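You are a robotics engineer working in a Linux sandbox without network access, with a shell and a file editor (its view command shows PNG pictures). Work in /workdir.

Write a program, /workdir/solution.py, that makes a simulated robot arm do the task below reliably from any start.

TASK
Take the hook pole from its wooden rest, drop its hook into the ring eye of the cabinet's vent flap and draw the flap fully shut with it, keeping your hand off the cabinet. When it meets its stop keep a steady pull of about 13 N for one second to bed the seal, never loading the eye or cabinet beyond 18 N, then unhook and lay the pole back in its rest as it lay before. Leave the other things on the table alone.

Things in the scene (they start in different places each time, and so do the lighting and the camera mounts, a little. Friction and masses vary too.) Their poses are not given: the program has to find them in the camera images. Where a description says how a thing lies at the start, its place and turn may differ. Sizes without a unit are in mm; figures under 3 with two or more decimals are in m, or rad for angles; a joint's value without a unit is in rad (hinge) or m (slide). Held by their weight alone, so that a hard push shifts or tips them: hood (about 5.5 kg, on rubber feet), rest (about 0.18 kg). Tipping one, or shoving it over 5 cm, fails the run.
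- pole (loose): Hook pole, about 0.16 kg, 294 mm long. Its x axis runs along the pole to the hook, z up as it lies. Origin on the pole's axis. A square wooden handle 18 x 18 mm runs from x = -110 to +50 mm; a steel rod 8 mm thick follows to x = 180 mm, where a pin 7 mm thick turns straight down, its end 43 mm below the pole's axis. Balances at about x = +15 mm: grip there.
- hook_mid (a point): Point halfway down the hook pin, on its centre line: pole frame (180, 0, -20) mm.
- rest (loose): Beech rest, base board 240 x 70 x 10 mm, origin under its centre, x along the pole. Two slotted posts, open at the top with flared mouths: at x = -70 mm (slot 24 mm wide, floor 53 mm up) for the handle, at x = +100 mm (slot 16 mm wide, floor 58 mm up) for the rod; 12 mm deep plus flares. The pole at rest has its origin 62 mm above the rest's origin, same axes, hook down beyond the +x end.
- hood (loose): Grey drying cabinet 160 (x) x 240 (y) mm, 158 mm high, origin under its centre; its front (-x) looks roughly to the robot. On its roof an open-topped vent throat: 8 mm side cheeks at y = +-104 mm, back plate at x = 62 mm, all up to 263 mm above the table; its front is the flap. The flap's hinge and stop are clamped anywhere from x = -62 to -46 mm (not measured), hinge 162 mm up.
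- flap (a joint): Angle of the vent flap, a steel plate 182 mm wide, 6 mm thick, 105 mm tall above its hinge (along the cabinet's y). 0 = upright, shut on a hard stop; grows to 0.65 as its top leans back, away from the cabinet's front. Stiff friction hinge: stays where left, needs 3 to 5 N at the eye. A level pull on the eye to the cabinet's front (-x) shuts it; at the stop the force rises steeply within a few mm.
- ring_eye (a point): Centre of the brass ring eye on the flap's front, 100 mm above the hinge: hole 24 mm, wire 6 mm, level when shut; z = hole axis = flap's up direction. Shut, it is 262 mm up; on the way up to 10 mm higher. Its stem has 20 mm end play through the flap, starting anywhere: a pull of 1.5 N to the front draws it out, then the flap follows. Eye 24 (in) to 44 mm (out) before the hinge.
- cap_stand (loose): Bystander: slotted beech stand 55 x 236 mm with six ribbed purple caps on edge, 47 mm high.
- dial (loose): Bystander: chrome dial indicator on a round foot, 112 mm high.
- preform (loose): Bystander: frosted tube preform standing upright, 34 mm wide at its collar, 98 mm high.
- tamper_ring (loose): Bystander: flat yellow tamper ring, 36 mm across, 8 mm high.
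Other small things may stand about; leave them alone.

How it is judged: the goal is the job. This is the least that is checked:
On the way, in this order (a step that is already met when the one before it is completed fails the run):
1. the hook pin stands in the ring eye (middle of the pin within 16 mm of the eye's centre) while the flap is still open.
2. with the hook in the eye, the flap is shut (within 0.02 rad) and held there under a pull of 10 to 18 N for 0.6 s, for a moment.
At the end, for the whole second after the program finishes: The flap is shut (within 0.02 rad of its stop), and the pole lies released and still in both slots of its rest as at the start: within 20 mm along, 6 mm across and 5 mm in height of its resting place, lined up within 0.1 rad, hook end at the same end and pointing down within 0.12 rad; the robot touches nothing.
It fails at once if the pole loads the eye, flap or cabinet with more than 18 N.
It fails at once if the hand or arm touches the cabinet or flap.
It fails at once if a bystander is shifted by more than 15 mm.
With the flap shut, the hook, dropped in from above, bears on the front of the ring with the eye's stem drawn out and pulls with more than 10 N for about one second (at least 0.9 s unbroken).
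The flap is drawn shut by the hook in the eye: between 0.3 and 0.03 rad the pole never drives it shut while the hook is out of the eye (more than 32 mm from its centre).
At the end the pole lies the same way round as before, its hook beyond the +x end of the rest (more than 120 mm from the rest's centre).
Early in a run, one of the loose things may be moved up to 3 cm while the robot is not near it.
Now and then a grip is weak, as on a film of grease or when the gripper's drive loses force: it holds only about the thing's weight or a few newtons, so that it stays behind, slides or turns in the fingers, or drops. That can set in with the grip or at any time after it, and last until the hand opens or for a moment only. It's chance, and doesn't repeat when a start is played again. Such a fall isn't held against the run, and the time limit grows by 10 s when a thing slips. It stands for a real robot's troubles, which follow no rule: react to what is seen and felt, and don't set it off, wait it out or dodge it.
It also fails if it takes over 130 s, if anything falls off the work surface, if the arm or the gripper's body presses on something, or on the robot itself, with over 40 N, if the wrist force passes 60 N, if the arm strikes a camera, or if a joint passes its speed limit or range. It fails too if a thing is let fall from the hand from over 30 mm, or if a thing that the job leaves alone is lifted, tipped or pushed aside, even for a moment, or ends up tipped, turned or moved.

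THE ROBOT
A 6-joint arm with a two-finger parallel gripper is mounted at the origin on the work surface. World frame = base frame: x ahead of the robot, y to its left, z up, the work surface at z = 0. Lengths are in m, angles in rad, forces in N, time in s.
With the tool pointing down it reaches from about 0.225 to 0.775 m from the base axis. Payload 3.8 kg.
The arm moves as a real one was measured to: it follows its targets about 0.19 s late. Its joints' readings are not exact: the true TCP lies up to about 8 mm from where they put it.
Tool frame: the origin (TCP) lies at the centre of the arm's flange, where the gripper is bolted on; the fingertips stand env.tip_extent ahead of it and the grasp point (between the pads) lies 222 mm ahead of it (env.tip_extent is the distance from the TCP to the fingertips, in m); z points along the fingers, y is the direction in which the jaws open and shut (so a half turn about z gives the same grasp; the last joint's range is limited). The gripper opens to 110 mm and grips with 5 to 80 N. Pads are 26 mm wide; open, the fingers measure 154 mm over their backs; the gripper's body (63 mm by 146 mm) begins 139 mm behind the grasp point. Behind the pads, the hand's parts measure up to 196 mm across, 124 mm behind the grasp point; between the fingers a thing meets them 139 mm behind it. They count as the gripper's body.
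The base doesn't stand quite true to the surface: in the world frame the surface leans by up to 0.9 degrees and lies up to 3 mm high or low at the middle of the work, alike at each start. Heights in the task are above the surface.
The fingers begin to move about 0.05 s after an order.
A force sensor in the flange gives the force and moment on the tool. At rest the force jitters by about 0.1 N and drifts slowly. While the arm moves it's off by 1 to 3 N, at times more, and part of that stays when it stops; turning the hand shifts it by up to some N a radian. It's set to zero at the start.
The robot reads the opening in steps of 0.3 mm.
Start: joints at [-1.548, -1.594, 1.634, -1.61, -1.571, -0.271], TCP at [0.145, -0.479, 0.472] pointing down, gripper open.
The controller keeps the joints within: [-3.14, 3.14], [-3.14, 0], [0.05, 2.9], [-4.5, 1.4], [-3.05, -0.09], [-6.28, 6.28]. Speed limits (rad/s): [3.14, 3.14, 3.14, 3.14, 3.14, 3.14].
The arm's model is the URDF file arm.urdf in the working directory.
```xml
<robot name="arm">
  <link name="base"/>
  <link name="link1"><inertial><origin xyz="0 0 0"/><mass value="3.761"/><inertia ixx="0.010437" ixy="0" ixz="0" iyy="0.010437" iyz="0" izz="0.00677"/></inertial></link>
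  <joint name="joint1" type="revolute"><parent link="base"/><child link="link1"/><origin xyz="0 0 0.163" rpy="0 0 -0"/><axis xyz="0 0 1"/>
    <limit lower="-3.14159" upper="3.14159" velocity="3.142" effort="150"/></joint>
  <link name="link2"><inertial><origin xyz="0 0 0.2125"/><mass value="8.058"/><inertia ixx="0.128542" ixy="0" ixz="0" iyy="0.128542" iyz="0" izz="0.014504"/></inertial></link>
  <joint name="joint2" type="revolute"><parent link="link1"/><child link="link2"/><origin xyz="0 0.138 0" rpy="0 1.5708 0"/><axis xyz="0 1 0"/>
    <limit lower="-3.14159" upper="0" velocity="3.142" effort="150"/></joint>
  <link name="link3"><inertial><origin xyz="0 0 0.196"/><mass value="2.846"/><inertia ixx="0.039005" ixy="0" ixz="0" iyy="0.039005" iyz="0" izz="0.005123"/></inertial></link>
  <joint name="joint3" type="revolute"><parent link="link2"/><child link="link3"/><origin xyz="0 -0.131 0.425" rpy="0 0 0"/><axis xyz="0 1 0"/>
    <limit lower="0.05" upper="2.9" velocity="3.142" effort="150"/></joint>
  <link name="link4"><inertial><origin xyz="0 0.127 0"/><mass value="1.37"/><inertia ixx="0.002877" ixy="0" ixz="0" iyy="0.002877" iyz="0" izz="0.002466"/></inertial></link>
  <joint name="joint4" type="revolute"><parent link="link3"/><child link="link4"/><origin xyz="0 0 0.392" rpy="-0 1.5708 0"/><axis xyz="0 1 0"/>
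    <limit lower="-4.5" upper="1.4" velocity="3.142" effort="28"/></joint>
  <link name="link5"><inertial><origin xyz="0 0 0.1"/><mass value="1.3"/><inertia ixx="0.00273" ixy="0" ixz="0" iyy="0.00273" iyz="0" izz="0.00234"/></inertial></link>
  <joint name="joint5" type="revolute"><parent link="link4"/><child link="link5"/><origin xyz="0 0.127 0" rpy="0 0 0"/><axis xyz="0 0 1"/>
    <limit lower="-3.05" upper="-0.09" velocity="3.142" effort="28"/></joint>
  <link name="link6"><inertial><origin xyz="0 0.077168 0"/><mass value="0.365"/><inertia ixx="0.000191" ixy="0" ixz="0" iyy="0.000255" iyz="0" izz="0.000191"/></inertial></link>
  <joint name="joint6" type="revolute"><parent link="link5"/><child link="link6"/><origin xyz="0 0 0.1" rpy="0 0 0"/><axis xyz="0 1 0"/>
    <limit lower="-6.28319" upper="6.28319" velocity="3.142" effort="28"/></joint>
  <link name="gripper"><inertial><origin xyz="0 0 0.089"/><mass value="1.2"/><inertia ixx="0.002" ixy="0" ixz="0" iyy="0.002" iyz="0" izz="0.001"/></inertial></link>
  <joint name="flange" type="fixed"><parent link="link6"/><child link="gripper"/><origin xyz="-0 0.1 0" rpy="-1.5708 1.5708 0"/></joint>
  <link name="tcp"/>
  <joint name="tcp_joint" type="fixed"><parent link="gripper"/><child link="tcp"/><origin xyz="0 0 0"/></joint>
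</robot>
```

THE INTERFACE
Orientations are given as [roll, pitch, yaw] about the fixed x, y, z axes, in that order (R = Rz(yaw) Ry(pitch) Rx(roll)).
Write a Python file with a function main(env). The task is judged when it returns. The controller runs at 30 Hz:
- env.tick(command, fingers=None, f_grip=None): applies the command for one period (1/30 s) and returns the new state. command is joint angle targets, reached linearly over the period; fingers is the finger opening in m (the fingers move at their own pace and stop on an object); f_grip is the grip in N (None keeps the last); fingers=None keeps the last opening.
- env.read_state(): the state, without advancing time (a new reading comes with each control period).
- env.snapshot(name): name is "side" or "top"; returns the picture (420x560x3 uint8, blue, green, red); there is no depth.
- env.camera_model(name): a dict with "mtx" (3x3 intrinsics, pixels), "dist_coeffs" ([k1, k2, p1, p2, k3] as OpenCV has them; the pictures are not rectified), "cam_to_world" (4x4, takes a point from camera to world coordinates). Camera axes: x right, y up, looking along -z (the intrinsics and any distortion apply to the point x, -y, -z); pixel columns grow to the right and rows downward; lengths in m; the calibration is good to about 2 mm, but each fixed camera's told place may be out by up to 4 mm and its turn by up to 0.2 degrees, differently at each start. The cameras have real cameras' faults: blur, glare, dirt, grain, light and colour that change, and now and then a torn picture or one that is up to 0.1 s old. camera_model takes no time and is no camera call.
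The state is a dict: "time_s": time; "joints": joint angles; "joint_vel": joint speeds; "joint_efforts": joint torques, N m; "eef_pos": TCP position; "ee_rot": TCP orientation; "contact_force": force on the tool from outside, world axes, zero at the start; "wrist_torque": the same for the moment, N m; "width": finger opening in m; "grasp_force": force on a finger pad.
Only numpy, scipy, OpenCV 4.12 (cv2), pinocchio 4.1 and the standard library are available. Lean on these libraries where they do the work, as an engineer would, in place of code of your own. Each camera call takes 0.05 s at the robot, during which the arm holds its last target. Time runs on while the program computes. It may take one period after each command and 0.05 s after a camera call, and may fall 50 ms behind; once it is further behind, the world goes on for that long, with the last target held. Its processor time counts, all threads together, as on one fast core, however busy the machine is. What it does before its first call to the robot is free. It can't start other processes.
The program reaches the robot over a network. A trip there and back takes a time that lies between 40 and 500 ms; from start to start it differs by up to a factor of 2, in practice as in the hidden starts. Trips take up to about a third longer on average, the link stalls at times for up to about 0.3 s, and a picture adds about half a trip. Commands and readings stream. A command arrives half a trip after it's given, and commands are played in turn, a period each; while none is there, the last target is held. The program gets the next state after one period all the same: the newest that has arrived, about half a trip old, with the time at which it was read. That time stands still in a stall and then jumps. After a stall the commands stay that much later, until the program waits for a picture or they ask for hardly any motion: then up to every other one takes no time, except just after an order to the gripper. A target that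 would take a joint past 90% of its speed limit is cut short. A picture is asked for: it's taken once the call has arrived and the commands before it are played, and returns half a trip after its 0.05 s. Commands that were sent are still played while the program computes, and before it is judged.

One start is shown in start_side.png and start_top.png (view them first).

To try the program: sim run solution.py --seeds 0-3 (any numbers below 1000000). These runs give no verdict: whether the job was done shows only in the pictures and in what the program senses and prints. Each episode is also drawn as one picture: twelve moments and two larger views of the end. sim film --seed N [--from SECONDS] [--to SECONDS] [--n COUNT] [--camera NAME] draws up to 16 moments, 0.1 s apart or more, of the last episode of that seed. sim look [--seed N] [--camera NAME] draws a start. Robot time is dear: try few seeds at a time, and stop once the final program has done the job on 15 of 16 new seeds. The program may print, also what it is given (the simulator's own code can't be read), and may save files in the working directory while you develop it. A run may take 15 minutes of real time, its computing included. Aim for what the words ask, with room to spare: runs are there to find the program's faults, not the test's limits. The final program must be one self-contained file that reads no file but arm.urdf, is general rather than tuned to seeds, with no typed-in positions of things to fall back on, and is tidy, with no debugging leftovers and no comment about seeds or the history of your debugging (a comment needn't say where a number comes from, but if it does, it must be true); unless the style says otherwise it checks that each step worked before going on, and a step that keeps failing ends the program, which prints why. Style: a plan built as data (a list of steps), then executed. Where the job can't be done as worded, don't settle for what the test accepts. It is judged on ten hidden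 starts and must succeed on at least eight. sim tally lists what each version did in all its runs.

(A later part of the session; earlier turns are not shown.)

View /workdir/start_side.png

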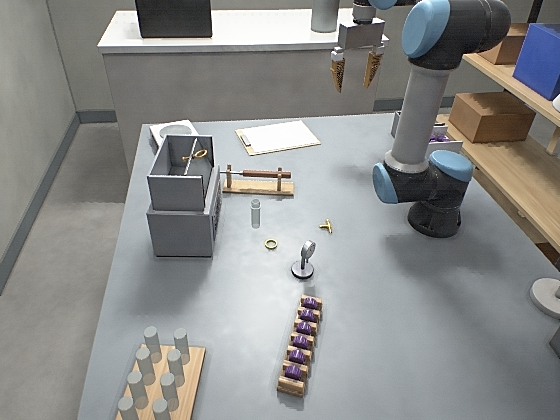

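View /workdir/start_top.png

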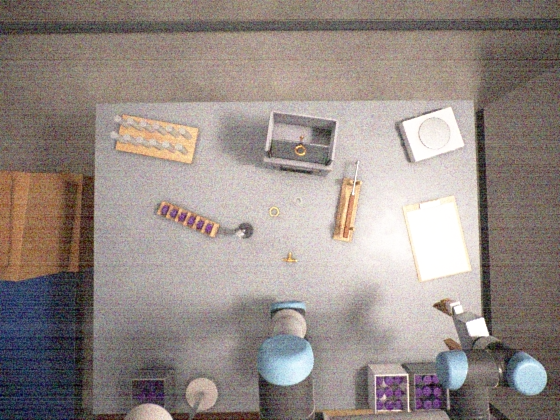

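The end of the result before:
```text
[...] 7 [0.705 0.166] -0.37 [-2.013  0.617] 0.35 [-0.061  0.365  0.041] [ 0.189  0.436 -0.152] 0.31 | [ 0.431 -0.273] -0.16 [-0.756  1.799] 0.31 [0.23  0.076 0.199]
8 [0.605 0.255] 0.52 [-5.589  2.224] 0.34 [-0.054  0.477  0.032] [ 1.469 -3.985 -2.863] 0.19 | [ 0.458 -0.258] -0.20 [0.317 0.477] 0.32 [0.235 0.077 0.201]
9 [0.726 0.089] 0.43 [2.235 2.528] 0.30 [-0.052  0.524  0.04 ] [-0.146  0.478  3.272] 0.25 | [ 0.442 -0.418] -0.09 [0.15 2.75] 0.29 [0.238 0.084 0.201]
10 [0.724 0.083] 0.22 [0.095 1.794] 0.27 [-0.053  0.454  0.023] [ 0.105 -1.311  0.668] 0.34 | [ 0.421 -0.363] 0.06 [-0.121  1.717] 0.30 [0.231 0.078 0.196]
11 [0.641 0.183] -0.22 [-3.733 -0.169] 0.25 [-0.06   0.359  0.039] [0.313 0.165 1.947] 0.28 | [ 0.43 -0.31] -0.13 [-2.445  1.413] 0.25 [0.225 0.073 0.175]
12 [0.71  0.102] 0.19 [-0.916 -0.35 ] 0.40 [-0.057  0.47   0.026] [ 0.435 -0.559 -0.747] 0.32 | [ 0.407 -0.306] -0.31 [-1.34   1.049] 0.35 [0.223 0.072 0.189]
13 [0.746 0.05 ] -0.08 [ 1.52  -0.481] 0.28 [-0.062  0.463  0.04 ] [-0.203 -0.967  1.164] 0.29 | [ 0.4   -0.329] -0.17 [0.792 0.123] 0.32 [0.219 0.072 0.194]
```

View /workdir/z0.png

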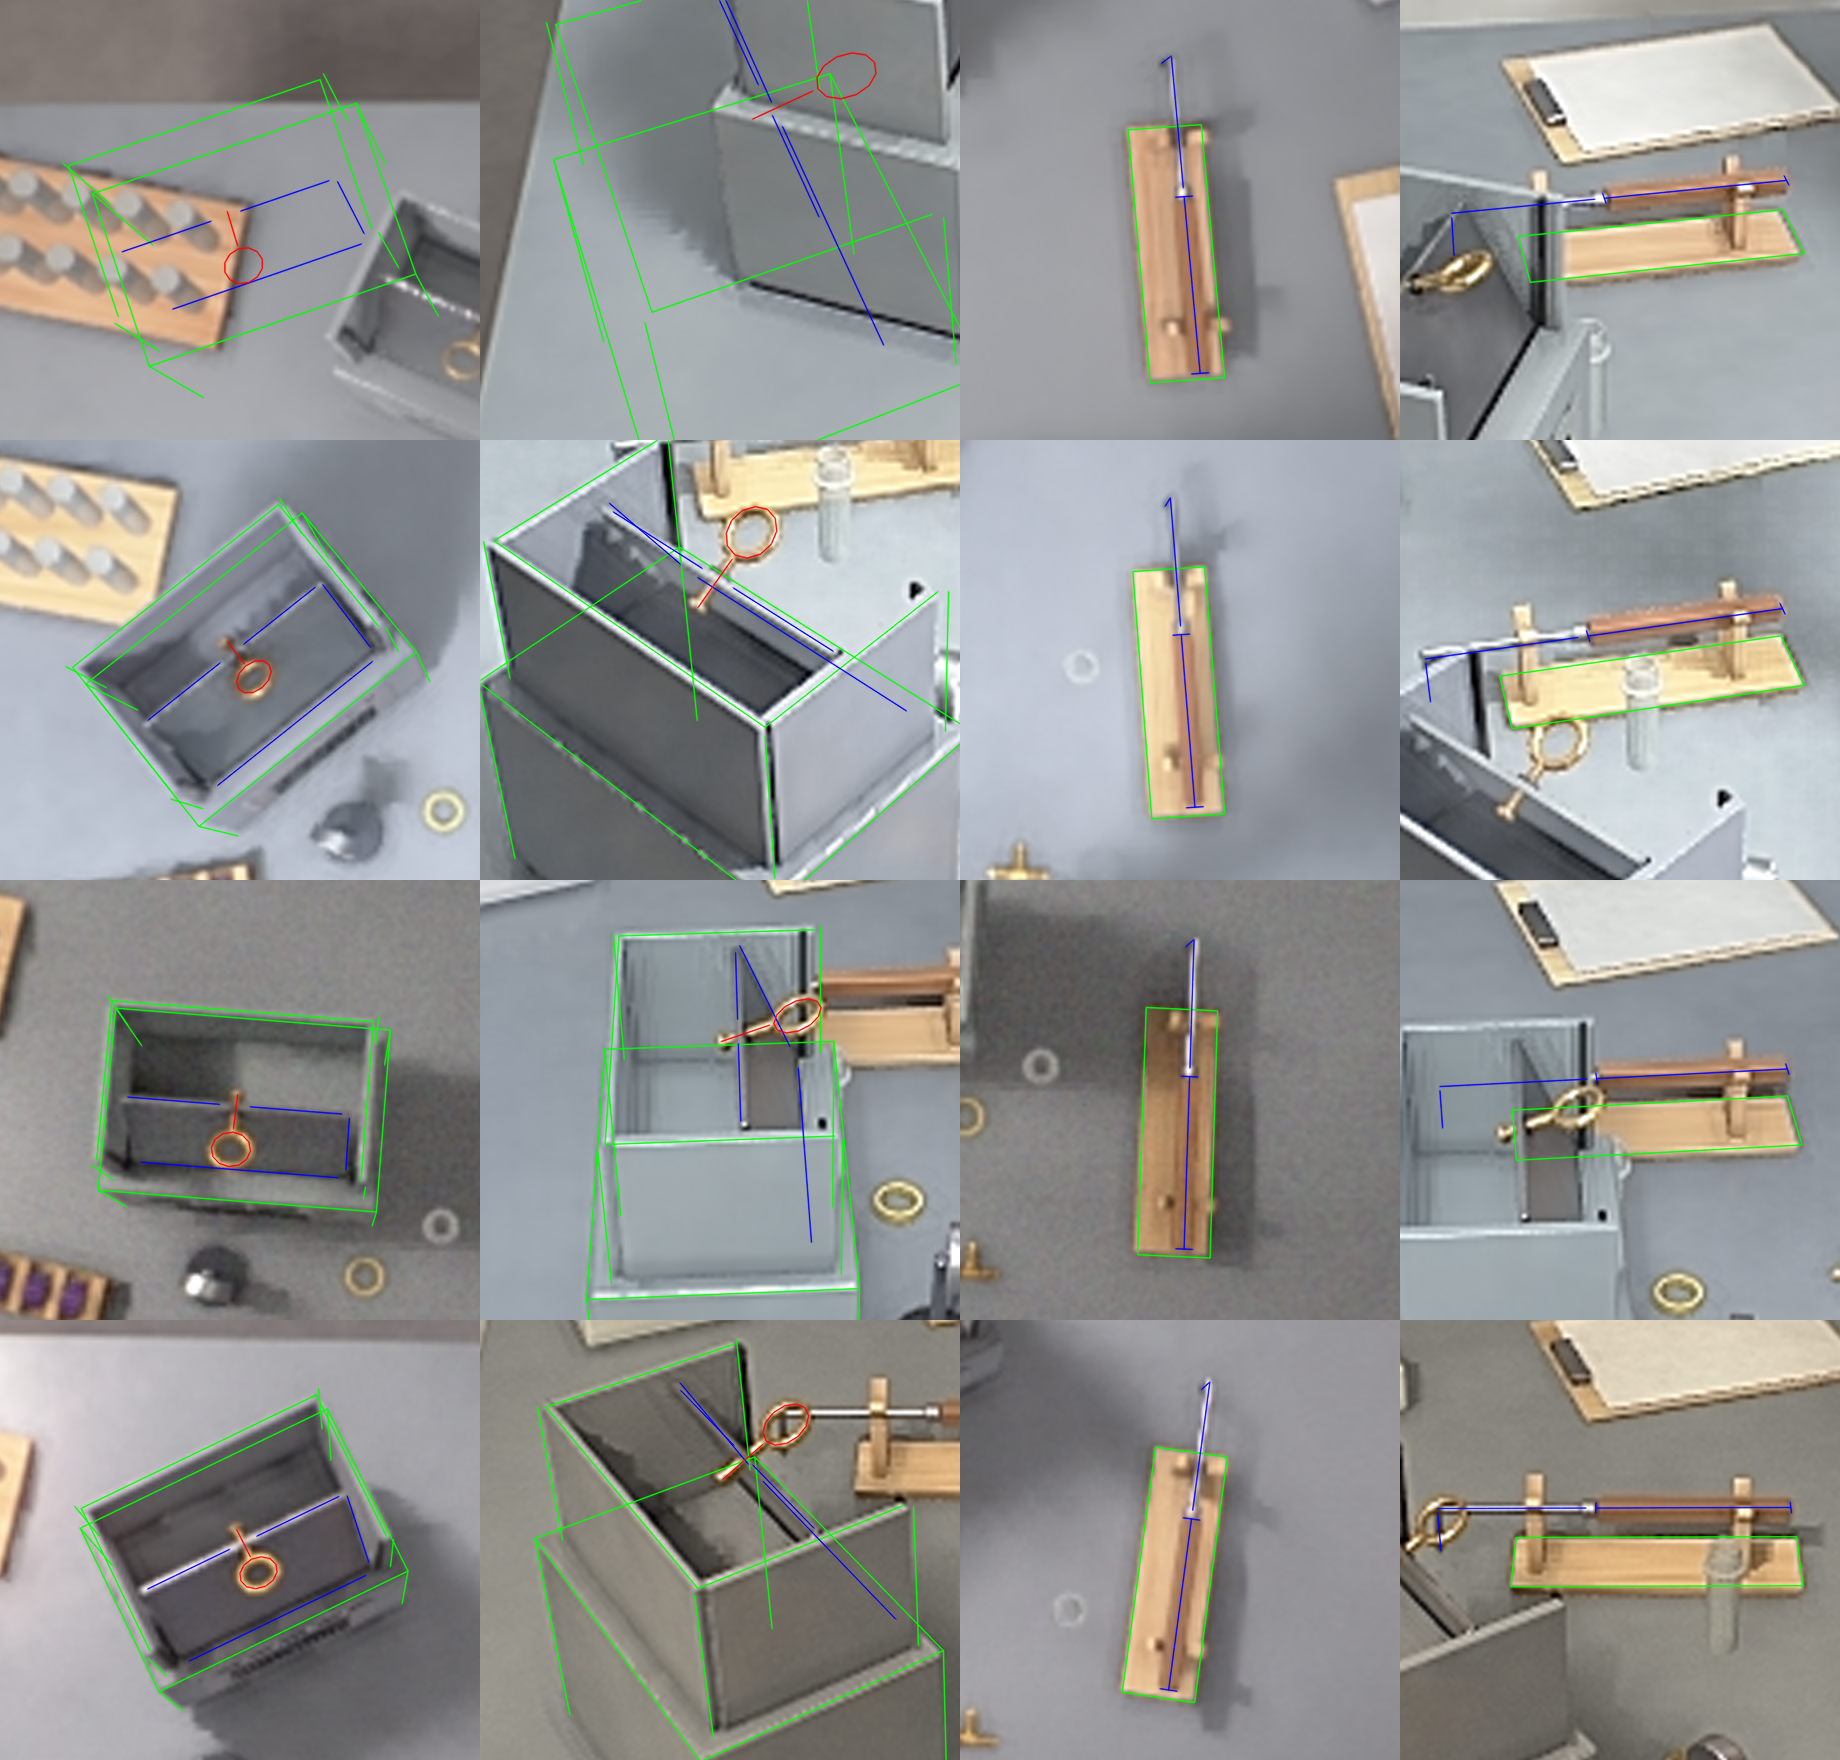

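View /workdir/z1.png

View /workdir/z2.png

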